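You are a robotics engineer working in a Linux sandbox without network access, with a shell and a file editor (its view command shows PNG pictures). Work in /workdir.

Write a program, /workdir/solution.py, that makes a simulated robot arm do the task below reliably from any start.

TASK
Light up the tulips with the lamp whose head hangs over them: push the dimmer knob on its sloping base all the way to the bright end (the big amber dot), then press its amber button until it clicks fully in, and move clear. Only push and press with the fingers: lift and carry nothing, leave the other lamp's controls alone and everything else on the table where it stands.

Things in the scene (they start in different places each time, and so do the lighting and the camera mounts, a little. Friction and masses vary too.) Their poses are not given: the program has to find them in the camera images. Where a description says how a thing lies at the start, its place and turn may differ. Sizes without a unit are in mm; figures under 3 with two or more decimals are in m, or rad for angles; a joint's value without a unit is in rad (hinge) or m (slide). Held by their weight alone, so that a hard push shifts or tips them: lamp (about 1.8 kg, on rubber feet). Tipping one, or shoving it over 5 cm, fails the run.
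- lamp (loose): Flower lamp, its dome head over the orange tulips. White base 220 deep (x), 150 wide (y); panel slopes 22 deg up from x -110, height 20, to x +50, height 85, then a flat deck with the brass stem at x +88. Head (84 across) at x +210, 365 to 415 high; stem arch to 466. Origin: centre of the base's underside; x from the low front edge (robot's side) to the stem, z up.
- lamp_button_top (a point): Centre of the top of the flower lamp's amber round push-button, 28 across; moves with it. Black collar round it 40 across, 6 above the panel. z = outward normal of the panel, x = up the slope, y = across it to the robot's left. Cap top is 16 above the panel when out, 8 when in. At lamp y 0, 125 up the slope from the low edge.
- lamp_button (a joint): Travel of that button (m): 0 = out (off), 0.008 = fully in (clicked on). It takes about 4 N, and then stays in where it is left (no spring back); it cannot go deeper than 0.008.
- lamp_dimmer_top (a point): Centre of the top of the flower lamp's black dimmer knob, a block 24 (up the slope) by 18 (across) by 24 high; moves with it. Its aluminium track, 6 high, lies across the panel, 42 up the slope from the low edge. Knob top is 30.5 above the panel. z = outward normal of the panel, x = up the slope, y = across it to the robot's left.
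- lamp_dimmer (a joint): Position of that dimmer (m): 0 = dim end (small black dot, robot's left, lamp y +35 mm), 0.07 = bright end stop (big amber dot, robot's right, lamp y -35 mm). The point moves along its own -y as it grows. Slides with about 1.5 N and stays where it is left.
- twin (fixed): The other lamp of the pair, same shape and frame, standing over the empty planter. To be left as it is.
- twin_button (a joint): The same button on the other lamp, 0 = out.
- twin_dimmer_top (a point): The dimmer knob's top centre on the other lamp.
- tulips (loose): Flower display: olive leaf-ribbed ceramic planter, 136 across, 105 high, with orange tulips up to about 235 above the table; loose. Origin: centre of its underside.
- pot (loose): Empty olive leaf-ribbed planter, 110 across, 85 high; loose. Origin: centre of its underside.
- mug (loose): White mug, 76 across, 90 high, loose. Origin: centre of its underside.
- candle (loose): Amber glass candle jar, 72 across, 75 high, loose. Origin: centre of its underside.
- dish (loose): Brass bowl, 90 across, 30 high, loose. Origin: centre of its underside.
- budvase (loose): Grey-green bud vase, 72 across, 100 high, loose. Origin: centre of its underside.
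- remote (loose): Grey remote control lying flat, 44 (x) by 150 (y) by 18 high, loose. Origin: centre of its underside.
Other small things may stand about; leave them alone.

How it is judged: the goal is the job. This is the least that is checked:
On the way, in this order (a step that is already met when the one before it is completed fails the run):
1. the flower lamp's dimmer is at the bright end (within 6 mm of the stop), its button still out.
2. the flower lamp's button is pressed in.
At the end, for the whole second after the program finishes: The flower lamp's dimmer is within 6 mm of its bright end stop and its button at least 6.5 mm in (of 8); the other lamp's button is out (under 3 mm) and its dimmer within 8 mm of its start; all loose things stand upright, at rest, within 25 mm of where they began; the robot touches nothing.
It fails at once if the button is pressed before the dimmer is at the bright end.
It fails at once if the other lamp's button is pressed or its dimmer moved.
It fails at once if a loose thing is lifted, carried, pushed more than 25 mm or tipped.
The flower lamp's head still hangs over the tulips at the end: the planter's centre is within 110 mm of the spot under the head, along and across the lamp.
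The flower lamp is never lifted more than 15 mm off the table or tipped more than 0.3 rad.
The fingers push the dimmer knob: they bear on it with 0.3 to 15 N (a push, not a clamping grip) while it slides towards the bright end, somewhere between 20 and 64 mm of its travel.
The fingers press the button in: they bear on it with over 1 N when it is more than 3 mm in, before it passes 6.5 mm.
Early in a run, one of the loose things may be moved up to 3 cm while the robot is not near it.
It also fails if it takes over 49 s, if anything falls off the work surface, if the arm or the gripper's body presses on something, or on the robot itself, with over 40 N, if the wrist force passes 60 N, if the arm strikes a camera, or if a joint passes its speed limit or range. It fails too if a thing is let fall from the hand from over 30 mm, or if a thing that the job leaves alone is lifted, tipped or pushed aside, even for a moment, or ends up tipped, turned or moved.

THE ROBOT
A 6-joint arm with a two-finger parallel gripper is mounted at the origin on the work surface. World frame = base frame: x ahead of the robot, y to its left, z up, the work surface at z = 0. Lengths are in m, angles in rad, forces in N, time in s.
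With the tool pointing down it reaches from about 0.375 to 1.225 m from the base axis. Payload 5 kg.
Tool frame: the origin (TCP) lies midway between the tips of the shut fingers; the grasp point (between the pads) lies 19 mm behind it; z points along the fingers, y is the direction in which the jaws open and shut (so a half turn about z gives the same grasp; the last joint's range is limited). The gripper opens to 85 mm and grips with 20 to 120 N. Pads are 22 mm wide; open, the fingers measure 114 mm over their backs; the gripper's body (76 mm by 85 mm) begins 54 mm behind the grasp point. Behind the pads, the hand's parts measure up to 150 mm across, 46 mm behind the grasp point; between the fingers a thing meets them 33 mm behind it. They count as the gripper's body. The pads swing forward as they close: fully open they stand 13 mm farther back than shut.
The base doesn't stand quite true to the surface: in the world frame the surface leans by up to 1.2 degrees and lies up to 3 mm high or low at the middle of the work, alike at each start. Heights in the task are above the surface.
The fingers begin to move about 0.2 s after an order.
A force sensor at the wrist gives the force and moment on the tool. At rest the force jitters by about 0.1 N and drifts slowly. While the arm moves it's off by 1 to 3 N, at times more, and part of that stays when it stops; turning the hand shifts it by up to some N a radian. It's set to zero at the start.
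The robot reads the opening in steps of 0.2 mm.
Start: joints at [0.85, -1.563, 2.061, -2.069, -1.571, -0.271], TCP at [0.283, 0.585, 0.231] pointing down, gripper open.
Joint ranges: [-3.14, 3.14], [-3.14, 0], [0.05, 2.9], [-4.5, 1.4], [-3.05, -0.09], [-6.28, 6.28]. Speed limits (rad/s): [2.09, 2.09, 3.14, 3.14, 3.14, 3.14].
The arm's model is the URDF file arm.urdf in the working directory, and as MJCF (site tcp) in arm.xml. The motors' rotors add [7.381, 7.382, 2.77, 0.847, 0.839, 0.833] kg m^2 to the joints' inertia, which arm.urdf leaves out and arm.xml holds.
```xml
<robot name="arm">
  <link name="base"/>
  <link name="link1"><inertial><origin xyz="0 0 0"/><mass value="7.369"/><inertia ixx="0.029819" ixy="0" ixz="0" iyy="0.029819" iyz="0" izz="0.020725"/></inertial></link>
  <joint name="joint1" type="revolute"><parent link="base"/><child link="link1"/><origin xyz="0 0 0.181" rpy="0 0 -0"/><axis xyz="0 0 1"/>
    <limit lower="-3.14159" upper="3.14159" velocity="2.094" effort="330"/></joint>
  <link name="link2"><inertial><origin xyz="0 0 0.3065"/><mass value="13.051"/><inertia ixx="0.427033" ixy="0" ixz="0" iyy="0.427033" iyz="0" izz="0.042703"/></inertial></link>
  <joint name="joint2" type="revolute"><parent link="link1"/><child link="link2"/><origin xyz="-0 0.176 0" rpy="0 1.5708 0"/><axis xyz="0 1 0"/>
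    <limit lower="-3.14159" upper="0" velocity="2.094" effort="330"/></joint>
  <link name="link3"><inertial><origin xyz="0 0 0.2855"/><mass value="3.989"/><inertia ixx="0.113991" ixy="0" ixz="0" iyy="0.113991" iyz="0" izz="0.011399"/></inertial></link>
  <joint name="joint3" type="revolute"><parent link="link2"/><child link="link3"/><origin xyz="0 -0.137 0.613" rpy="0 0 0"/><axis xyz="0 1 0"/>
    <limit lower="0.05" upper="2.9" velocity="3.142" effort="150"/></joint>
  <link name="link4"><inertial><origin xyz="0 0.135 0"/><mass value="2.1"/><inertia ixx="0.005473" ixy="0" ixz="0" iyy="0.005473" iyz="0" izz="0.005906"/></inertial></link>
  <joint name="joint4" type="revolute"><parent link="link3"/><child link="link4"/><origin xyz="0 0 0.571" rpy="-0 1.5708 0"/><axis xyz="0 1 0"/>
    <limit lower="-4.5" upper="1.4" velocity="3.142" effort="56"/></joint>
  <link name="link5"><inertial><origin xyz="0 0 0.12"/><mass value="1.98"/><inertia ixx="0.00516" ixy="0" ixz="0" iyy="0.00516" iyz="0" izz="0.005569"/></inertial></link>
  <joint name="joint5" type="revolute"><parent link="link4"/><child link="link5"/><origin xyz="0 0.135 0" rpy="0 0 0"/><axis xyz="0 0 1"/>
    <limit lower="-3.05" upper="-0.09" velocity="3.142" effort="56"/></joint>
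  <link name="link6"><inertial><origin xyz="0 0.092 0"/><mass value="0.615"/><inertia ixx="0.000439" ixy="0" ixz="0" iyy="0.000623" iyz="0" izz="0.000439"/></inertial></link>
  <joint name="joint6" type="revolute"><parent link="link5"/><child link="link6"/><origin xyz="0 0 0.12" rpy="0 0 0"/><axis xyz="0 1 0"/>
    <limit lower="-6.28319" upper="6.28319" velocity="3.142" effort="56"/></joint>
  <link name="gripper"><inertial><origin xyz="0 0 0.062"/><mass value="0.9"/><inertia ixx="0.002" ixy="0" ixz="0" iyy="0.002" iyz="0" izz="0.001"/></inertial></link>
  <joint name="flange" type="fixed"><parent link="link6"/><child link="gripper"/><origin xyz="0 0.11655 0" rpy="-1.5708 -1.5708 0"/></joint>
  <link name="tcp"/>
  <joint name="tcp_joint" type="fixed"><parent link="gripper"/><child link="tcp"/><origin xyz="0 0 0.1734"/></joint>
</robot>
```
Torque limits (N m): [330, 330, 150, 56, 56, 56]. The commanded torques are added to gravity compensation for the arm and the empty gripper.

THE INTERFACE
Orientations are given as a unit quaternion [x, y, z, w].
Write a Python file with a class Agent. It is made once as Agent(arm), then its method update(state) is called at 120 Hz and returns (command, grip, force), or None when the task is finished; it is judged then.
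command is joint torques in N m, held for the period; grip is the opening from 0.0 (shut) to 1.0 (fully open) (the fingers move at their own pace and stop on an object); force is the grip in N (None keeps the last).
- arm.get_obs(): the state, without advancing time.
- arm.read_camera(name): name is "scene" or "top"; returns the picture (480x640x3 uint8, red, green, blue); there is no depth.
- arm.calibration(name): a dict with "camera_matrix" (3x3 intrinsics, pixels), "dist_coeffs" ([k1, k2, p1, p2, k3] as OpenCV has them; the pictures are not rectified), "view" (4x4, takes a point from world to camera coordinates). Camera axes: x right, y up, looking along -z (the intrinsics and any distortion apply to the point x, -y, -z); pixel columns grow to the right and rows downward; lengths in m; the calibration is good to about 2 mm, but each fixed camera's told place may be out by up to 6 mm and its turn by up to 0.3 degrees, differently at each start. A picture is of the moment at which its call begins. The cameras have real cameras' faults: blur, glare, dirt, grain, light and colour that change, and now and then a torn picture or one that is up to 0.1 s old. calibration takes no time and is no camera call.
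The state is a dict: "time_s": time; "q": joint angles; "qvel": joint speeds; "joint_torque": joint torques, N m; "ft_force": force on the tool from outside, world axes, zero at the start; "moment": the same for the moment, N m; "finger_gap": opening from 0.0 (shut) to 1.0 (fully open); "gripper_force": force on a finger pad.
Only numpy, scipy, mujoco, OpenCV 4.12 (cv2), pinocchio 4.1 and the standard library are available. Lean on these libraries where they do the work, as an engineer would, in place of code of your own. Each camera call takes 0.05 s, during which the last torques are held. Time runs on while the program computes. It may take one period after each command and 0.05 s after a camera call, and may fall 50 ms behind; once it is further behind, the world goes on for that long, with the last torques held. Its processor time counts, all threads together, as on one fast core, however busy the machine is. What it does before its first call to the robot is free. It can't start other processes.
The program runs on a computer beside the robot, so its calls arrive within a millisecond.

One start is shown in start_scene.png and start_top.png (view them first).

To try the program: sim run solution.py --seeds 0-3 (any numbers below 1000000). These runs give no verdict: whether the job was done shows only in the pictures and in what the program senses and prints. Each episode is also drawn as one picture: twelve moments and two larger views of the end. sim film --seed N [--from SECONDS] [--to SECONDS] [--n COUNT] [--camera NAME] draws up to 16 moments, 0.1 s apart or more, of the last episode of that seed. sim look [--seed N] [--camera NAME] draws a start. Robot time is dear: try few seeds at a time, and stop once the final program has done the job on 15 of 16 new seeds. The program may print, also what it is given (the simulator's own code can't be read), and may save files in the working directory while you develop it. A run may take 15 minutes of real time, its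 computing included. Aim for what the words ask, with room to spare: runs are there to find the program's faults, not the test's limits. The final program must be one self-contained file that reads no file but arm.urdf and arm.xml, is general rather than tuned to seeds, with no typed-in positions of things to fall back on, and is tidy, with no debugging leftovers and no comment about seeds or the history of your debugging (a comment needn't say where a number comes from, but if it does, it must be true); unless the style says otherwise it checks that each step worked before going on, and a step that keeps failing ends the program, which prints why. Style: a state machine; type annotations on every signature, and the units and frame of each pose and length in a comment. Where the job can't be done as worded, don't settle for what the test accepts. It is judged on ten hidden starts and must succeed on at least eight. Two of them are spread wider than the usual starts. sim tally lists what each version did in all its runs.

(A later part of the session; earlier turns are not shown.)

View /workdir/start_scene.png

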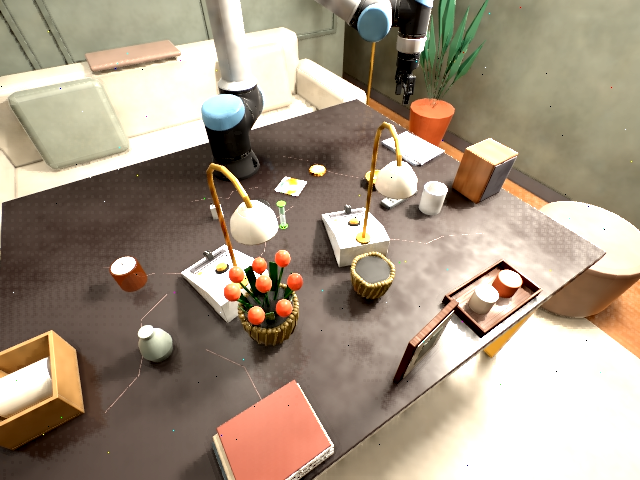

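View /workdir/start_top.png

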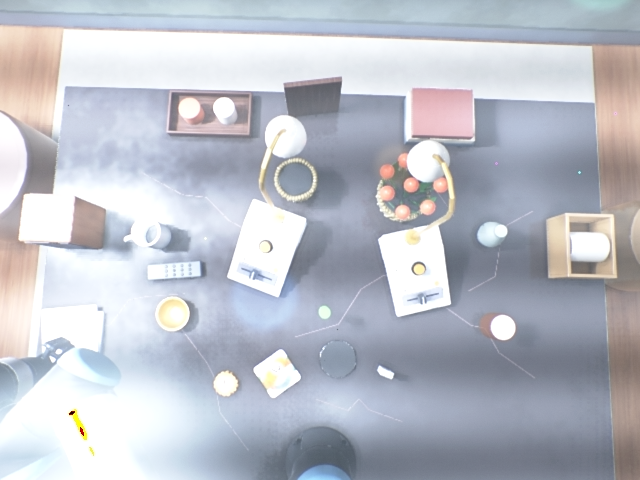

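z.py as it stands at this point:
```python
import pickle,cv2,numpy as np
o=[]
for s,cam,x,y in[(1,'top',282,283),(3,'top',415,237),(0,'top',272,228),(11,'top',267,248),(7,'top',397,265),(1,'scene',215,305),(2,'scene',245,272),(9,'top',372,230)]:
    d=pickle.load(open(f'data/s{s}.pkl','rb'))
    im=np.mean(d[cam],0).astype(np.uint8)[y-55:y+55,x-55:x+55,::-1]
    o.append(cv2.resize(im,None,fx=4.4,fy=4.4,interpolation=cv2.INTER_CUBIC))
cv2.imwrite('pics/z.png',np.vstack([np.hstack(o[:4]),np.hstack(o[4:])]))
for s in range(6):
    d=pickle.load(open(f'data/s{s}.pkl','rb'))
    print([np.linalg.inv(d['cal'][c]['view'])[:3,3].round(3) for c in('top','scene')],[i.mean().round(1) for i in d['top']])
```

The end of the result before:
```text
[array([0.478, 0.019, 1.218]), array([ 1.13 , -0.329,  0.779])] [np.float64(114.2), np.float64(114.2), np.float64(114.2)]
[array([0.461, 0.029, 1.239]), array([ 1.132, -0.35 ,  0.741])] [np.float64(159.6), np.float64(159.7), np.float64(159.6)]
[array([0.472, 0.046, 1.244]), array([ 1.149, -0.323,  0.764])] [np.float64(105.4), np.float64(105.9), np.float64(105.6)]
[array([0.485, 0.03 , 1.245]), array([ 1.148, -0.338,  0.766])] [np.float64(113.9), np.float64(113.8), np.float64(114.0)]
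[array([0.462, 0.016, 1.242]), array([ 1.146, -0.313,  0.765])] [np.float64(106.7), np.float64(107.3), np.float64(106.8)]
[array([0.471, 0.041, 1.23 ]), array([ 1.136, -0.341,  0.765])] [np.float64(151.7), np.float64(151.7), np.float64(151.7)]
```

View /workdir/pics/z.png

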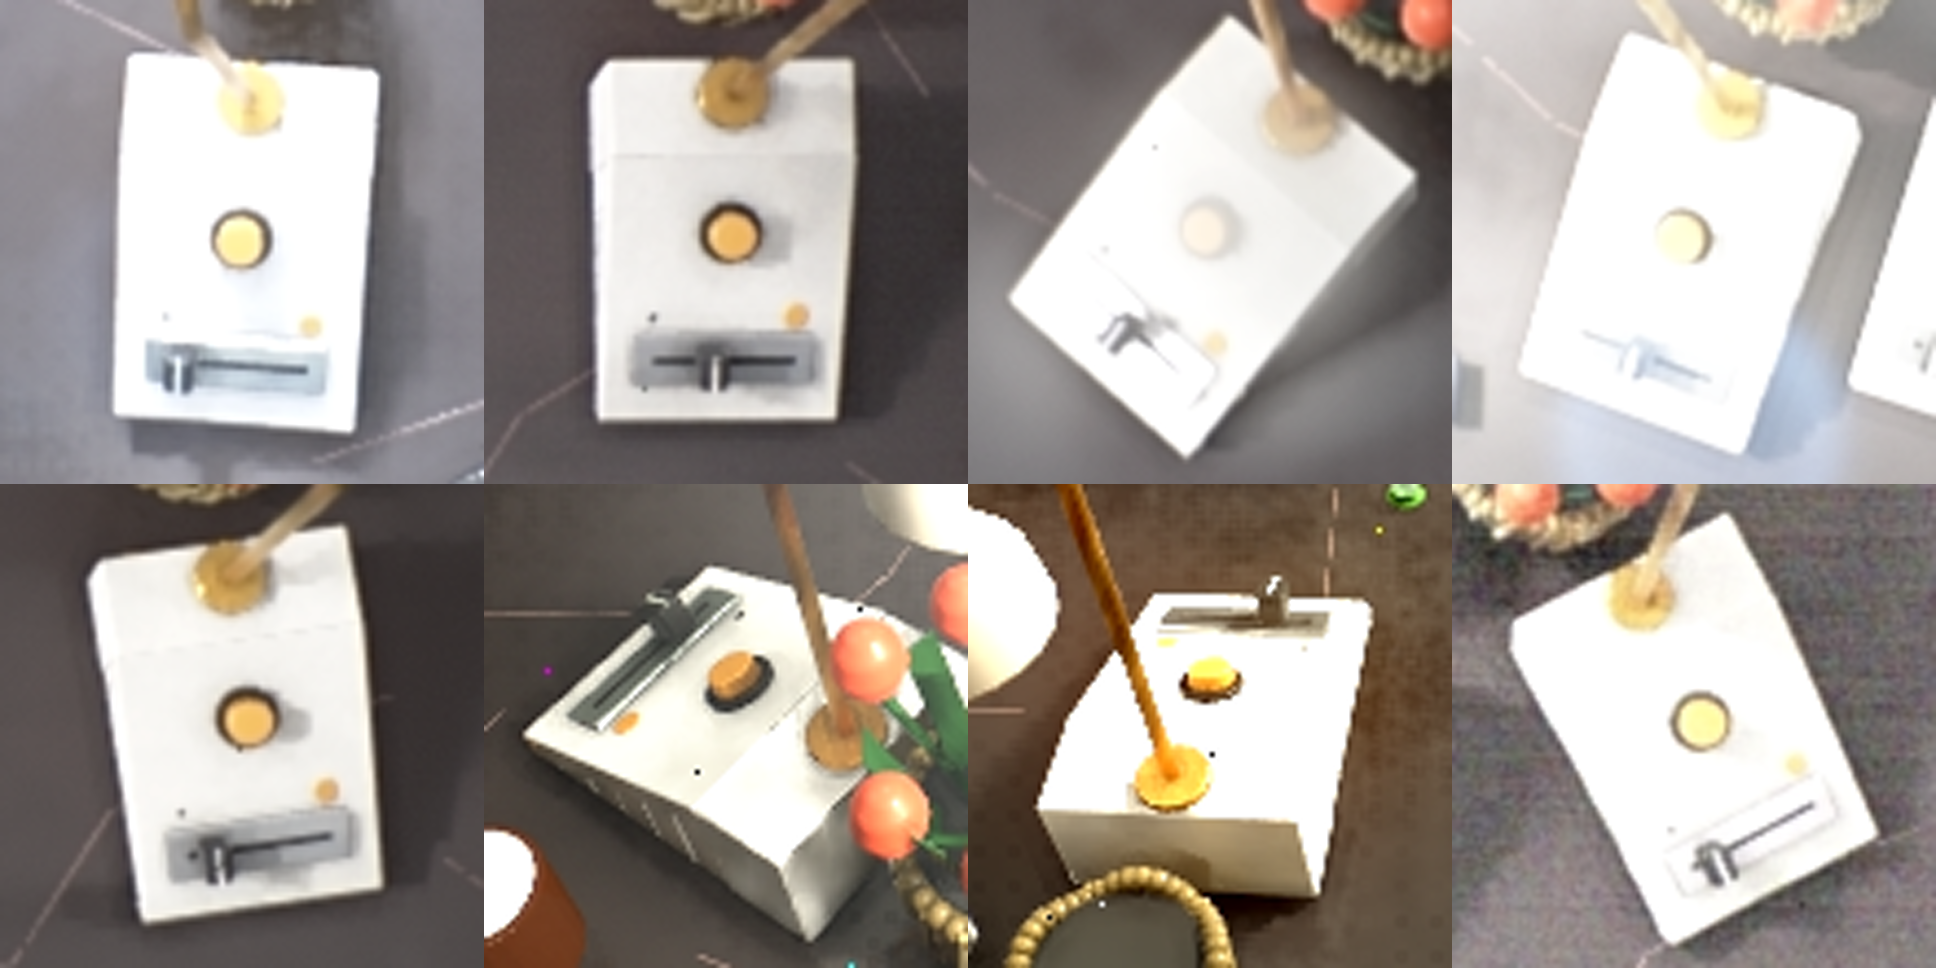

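```bash
cd /workdir; cat > p_head.py <<'E'
"""Turn up and switch on the lamp that hangs over the tulips.

The cameras say which lamp it is and where it stands, to about a centimetre.
The shut fingers do the rest by feel: they touch the panel to learn its height,
push the dimmer knob to its end stop and press the button until it bottoms out.

Units are m, rad, s and N throughout, unless a comment says otherwise. Frames:
  world  the robot's base: x ahead, y left, z up.
  lamp   centre of the base's underside: x from the low edge to the stem, z up.
  panel  middle of the panel's low edge: x up the slope, y left, z outward.
  tool   between the shut fingertips (TCP): z along the fingers, y across the jaws.
A "pose" is a 4x4 transform to the world frame. A "placement" is a lamp's
(x, y, yaw) on the table, in the world frame.
"""
from __future__ import annotations

from enum import Enum, auto
from pathlib import Path
from typing import Any, Callable, Generator, NamedTuple

import cv2
import numpy as np
import pinocchio as pin
from scipy import ndimage, optimize
from scipy.interpolate import CubicSpline
from scipy.spatial.transform import Rotation

Array = np.ndarray


def make_pose(position: Array | tuple, yaw: float = 0.0, pitch: float = 0.0) -> Array:
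    """Transform with a position (m) and a turn about z, then about the new y (rad)."""
    pose = np.eye(4)
    pose[:3, :3] = pin.rpy.rpyToMatrix(0.0, float(pitch), float(yaw))
    pose[:3, 3] = position
    return pose


def apply(pose: Array, points: Array | tuple) -> Array:
    """Points (..., 3) in m, taken from the pose's own frame to its parent frame."""
    return np.asarray(points) @ pose[:3, :3].T + pose[:3, 3]


def lamp_pose(placement: Array) -> Array:
    """Pose of the lamp frame (m, world) for a placement."""
    return make_pose((placement[0], placement[1], 0.0), placement[2])


# The lamp's body (m, lamp frame).
SLOPE = float(np.arctan2(0.065, 0.160))  # rad
PANEL_IN_LAMP = make_pose((-0.110, 0.0, 0.020), pitch=-SLOPE)
BASE_PROFILE = [(-0.110, 0.0), (-0.110, 0.020), (0.050, 0.085), (0.110, 0.085), (0.110, 0.0)]
BASE_CORNERS = np.array([(x, y, z) for x, z in BASE_PROFILE for y in (-0.075, 0.075)])
STEM_FOOT = np.array([0.088, 0.0, 0.088])
STEM_FOOT_RADIUS = 0.021
UNDER_HEAD = np.array([0.210, 0.0, 0.0])

# The lamp's controls (m, panel frame).
BUTTON_X = 0.125
BUTTON_OUT_Z = 0.016
BUTTON_IN_Z = 0.008
COLLAR = np.array([BUTTON_X, 0.0, 0.004])
COLLAR_RADIUS = 0.020
KNOB_X = 0.042
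KNOB_DIM_Y = 0.035
KNOB_BRIGHT_Y = -0.035
KNOB_HALF_WIDTH = 0.009

# The part of the table that is searched (m and rad, world frame).
CELL = 0.004
SEARCH_X = np.arange(0.15, 1.15, CELL)
SEARCH_Y = np.arange(-0.75, 0.75, CELL)
SEARCH_YAWS = np.arange(-1.6, 1.61, 0.1)
BASE_MID_HEIGHT = 0.055
BLOOM_HEIGHTS = np.arange(0.16, 0.241, 0.01)

MIN_EDGE_SCORE = 0.35  # of 1: the least agreement with the picture that counts as a lamp
MAX_HEAD_OFFSET = 0.11  # m, level, from the tulips to the spot under their lamp's head


# ---------------------------------------------------------------- vision

class Picture:
    """A camera's picture together with its calibration."""

    def __init__(self, frames: list[Array], calibration: dict[str, Array]) -> None:
        self.rgb = np.median(np.array(frames), axis=0).astype(np.float32)
        self.matrix = np.asarray(calibration["camera_matrix"], float)
        self.rgb = cv2.undistort(self.rgb, self.matrix, np.asarray(calibration["dist_coeffs"]))
        self.view = np.diag([1.0, -1.0, -1.0, 1.0]) @ calibration["view"]  # world to OpenCV axes

    def project(self, points: Array) -> Array:
        """Pixels (column, row) of points (..., 3) given in m, world frame."""
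        rays = apply(self.view, points) @ self.matrix.T
        return (rays[..., :2] / rays[..., 2:]).astype(np.float32)

    def plan_view(self, image: Array, height: float) -> Array:
        """An image of this camera resampled on the search grid at a height (m, world)."""
        grid = np.stack(np.broadcast_arrays(SEARCH_X[None], SEARCH_Y[:, None], height), axis=-1)
        return sample(image, self.project(grid))

    def whiteness(self) -> Array:
        """High on a lamp's base, low on the table and on amber, brass or black parts."""
        return self.rgb.min(axis=2)

    def redness(self) -> Array:
        """Positive on red and orange, zero on grey, amber and brass."""
        red, green, blue = cv2.split(cv2.GaussianBlur(self.rgb, (0, 0), 1.5))
        return np.maximum(red - green - 0.5 * np.abs(green - blue) - 10.0, 0.0)


class Sighting(NamedTuple):
    """A lamp as it is seen in a picture."""
    placement: Array  # m, m, rad, world frame
    score: float  # agreement with the picture's edges, at most 1


def sample(image: Array, pixels: Array) -> Array:
    """The image's values at a 2D array of (column, row) pixels."""
    return cv2.remap(image, pixels, None, cv2.INTER_LINEAR, borderMode=cv2.BORDER_REPLICATE)


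def edge_field(image: Array, blur: float) -> Array:
    """Gradient relative to the local contrast, so that washed-out edges count too; blur in px."""
    smooth = cv2.GaussianBlur(image, (0, 0), 0.8)
    gradient = np.dstack(np.gradient(smooth)[::-1])
    contrast = cv2.dilate(np.linalg.norm(gradient, axis=2), np.ones((5, 5), np.uint8))
    gradient /= cv2.GaussianBlur(contrast, (0, 0), 1.5)[..., None] + 3.0
    return cv2.GaussianBlur(gradient, (0, 0), blur)


def lamp_edges(project: Callable[[Array], Array], placement: Array) -> tuple[Array, Array]:
    """Pixels along a lamp's outline, collar and stem foot, and normals towards the white side."""
    pose = lamp_pose(placement)
    hull = cv2.convexHull(project(apply(pose, BASE_CORNERS)))[:, 0]
    hull = np.vstack([hull, hull[:1]])
    along = np.r_[0.0, np.cumsum(np.linalg.norm(np.diff(hull, axis=0), axis=1))]
    stations = np.linspace(0.0, along[-1], 160, endpoint=False)
    outline = np.column_stack([np.interp(stations, along, axis) for axis in hull.T])

    angles = np.linspace(0.0, 2 * np.pi, 28, endpoint=False)
    circle = np.column_stack([np.cos(angles), np.sin(angles), np.zeros_like(angles)])
    collar = project(apply(pose @ PANEL_IN_LAMP, COLLAR + COLLAR_RADIUS * circle))
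    foot = project(apply(pose, STEM_FOOT + STEM_FOOT_RADIUS * circle))

    normals = []
    for loop, white_side in ((outline, -1.0), (collar, 1.0), (foot, 1.0)):
        normal = (np.roll(loop, -1, axis=0) - np.roll(loop, 1, axis=0))[:, ::-1] * (1.0, -1.0)
        outward = np.sign(np.sum(normal * (loop - loop.mean(axis=0))))
        normals.append(white_side * outward * normal / np.linalg.norm(normal, axis=1)[:, None])
    return np.vstack([outline, collar, foot]).astype(np.float32), np.vstack(normals)


def lamp_candidates(top: Picture, count: int = 5) -> list[Array]:
    """The likeliest rough placements, from sliding a turned lamp outline over the plan view."""
    field = edge_field(top.plan_view(top.whiteness(), BASE_MID_HEIGHT), 1.5)
    half = int(np.linalg.norm(BASE_CORNERS[:, :2], axis=1).max() / CELL) + 2  # cells

    def to_template(points: Array) -> Array:
        return (points[:, :2] / CELL + half).astype(np.float32)

    scores = []
    for yaw in SEARCH_YAWS:
        cells, normals = lamp_edges(to_template, np.array([0.0, 0.0, yaw]))
        template = np.zeros((2 * half + 1, 2 * half + 1, 2), np.float32)
        np.add.at(template, tuple(np.rint(cells).astype(int).T[::-1]), normals)
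        scores.append(cv2.matchTemplate(field, template, cv2.TM_CCORR))
    best, turn = np.max(scores, axis=0), np.argmax(scores, axis=0)
    rows, columns = np.nonzero(best == ndimage.maximum_filter(best, size=21))
    order = np.argsort(-best[rows, columns])[:count]
    return [np.array([SEARCH_X[column + half], SEARCH_Y[row + half], SEARCH_YAWS[turn[row, column]]])
            for row, column in zip(rows[order], columns[order])]


def fit_lamp(top: Picture, fields: list[Array], placement: Array) -> Sighting:
    """Refine a placement so that the lamp's edges lie on those of each field in turn."""
    def misfit(trial: Array, field: Array) -> float:
        pixels, normals = lamp_edges(top.project, trial)
        return -float(np.sum(sample(field, pixels[None])[0] * normals)) / len(pixels)

    steps = np.vstack([np.zeros(3), np.diag([0.004, 0.004, 0.04])])  # m, m, rad
    for field in fields:
        result = optimize.minimize(
            misfit, placement, args=(field,), method="Nelder-Mead",
            options={"initial_simplex": placement + steps, "xatol": 5e-4, "maxfev": 70})
        placement = result.x
    return Sighting(placement, -result.fun)


def find_lamps(top: Picture) -> list[Sighting]:
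    """The lamps in the top camera's picture: at most two, the clearest first."""
    fields = [edge_field(top.whiteness(), blur) for blur in (2.5, 0.8)]
    fits = [fit_lamp(top, fields, placement) for placement in lamp_candidates(top)]
    lamps: list[Sighting] = []
    for index in np.argsort([-fit.score for fit in fits]):
        fit = fits[index]
        apart = all(np.linalg.norm((fit.placement - other.placement)[:2]) > 0.14  # m
                    for other in lamps)
        if apart and fit.score >= MIN_EDGE_SCORE:
            lamps.append(fit)
    return lamps[:2]


def find_tulips(top: Picture, scene: Picture) -> Array | None:
    """Centre (x, y in m, world) of what both cameras see as red at the height of the blooms."""
    top_red, scene_red = top.redness(), scene.redness()
    blooms = np.max([np.minimum(top.plan_view(top_red, z), scene.plan_view(scene_red, z))
                     for z in BLOOM_HEIGHTS], axis=0)
    _, peak, _, (column, row) = cv2.minMaxLoc(cv2.GaussianBlur(blooms, (0, 0), 0.055 / CELL))
    return np.array([SEARCH_X[column], SEARCH_Y[row]]) if peak > 0.1 else None


def head_offset(placement: Array, tulips: Array) -> float:
    """Level distance (m) from the tulips (x, y in m, world) to the spot under a lamp's head."""
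    return float(np.linalg.norm(apply(lamp_pose(placement), UNDER_HEAD)[:2] - tulips))
E
cat > tv.py <<'E'
import pickle,sys,time,cv2,numpy as np
import p_head as S
cv2.setNumThreads(1)
a,b=map(int,sys.argv[1:3]); tiles=[]
np.set_printoptions(precision=3,suppress=True)
for s in range(a,b):
    d=pickle.load(open(f'data/s{s}.pkl','rb')); t=time.process_time()
    top,sc=[S.Picture(d[c],d['cal'][c]) for c in('top','scene')]
    L=S.find_lamps(top); T=S.find_tulips(top,sc); t=time.process_time()-t
    fields = [S.edge_field(top.whiteness(), blur) for blur in (2.5, 0.8)]
    al=np.array([S.fit_lamp(top,fields,p).score for p in S.lamp_candidates(top)])
    tr,sr=top.redness(),sc.redness()
    bl=cv2.GaussianBlur(np.max([np.minimum(top.plan_view(tr, z), sc.plan_view(sr, z)) for z in S.BLOOM_HEIGHTS], axis=0),(0,0),.055/S.CELL)
    pk=np.sort(bl[bl==S.ndimage.maximum_filter(bl,9)])[::-1][:2]
    off=np.array([S.head_offset(l.placement,T) for l in L]); f=L[off.argmin()]
    print(s,'t%.2f'%t,al,'red',pk,'off',np.sort(off),f.placement,'r knob %.3f'%np.linalg.norm(S.apply(S.lamp_pose(f.placement),(-.077,0,0))))
    im=top.rgb[...,::-1].astype(np.uint8); c=top.project(np.array([*f.placement[:2],.05])).astype(int)
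    im=cv2.resize(im[c[1]-60:c[1]+60,c[0]-60:c[0]+60],None,fx=2.5,fy=2.5,interpolation=cv2.INTER_CUBIC)
    for p in S.lamp_edges(top.project,f.placement)[0][::2]: cv2.circle(im,tuple(np.rint((p-c+60.5)*2.5-.5).astype(int).tolist()),1,(0,0,255),-1)
    cv2.putText(im,str(s),(5,20),0,.7,(0,255,0),2); tiles.append(im)
while len(tiles)%6: tiles.append(tiles[0]*0)
cv2.imwrite('pics/fit.png',np.vstack([np.hstack(tiles[i:i+6]) for i in range(0,len(tiles),6)]))
E
OMP_NUM_THREADS=1 OPENBLAS_NUM_THREADS=1 python tv.py 0 24
```

View /workdir/pics/fit.png

```text
0 t0.48 [0.598 0.699 0.297 0.282 0.235] red [26.949 25.319] off [0.811 1.012] [ 0.625  0.143 -0.721] r knob 0.599
1 t0.42 [0.658 0.641 0.214 0.319 0.235] red [14.432 10.305] off [0.207 0.495] [ 0.582 -0.277  0.402] r knob 0.596
2 t0.41 [0.659 0.687 0.268 0.201 0.15 ] red [19.653 19.244] off [0.66  1.113] [ 0.61   0.255 -0.23 ] r knob 0.600
3 t0.40 [0.636 0.696 0.263 0.269 0.224] red [20.223 20.161] off [0.017 0.407] [ 0.581 -0.225  0.034] r knob 0.553
4 t0.40 [0.708 0.694 0.308 0.296 0.111] red [19.162 17.179] off [0.753 0.94 ] [ 0.604  0.067 -0.059] r knob 0.531
5 t0.42 [0.624 0.674 0.231 0.23  0.182] red [16.49  15.414] off [0.451 0.779] [ 0.519  0.31  -0.038] r knob 0.542
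6 t0.43 [0.646 0.697 0.271 0.28  0.177] red [23.997 17.802] off [0.574 1.021] [0.459 0.233 0.016] r knob 0.446
7 t0.42 [0.651 0.698 0.256 0.248 0.176] red [17.07 16.56] off [0.023 0.363] [ 0.521 -0.177  0.174] r knob 0.484
8 t0.41 [0.659 0.695 0.285 0.243 0.146] red [19.956 14.557] off [0.031 0.562] [0.518 0.238 0.322] r knob 0.494
9 t0.43 [0.652 0.647 0.292 0.23  0.181] red [24.203 17.526] off [0.296 0.442] [ 0.616 -0.131  0.455] r knob 0.571
10 t0.42 [0.704 0.674 0.301 0.238 0.144] red [20.994 16.815] off [0.779 1.034] [ 0.623  0.137 -0.028] r knob 0.564
11 t0.42 [0.557 0.525 0.246 0.224 0.227] red [9.733 7.626] off [0.268 0.44 ] [ 0.553 -0.024 -0.32 ] r knob 0.480
12 t0.44 [0.625 0.697 0.246 0.166 0.199] red [19.075 19.022] off [0.552 0.842] [ 0.613  0.21  -0.545] r knob 0.602
13 t0.46 [0.618 0.675 0.245 0.219 0.185] red [14.46  13.041] off [0.331 0.563] [ 0.605 -0.082  0.369] r knob 0.545
14 t0.45 [0.603 0.634 0.244 0.272 0.124] red [22.552 19.036] off [0.69  0.879] [ 0.631  0.196 -0.307] r knob 0.599
15 t0.47 [0.683 0.681 0.243 0.221 0.294] red [21.045 20.268] off [0.597 0.895] [ 0.551  0.17  -0.008] r knob 0.503
16 t0.46 [0.646 0.668 0.233 0.247 0.263] red [17.337 16.701] off [0.429 0.916] [0.585 0.17  0.37 ] r knob 0.532
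17 t0.45 [0.684 0.699 0.323 0.269 0.311] red [24.819 24.379] off [0.712 0.967] [ 0.621  0.129 -0.103] r knob 0.561
18 t0.46 [0.632 0.661 0.261 0.293 0.256] red [13.591 12.886] off [0.347 0.492] [ 0.47  -0.254 -0.725] r knob 0.460
19 t0.46 [0.7   0.644 0.324 0.214 0.205] red [16.711 16.309] off [0.564 1.041] [ 0.417  0.288 -0.189] r knob 0.456
20 t0.42 [0.686 0.676 0.382 0.247 0.207] red [18.454 10.794] off [0.017 0.56 ] [ 0.474 -0.315 -0.367] r knob 0.494
21 t0.45 [0.687 0.713 0.302 0.24  0.246] red [12.913  9.067] off [0.037 0.367] [ 0.623  0.151 -0.207] r knob 0.572
22 t0.43 [0.67  0.673 0.313 0.273 0.216] red [29.726 29.595] off [0.652 0.86 ] [0.511 0.089 0.206] r knob 0.442
23 t0.45 [0.628 0.692 0.309 0.258 0.215] red [17.102 12.128] off [0.018 0.334] [ 0.616  0.203 -0.586] r knob 0.604
```

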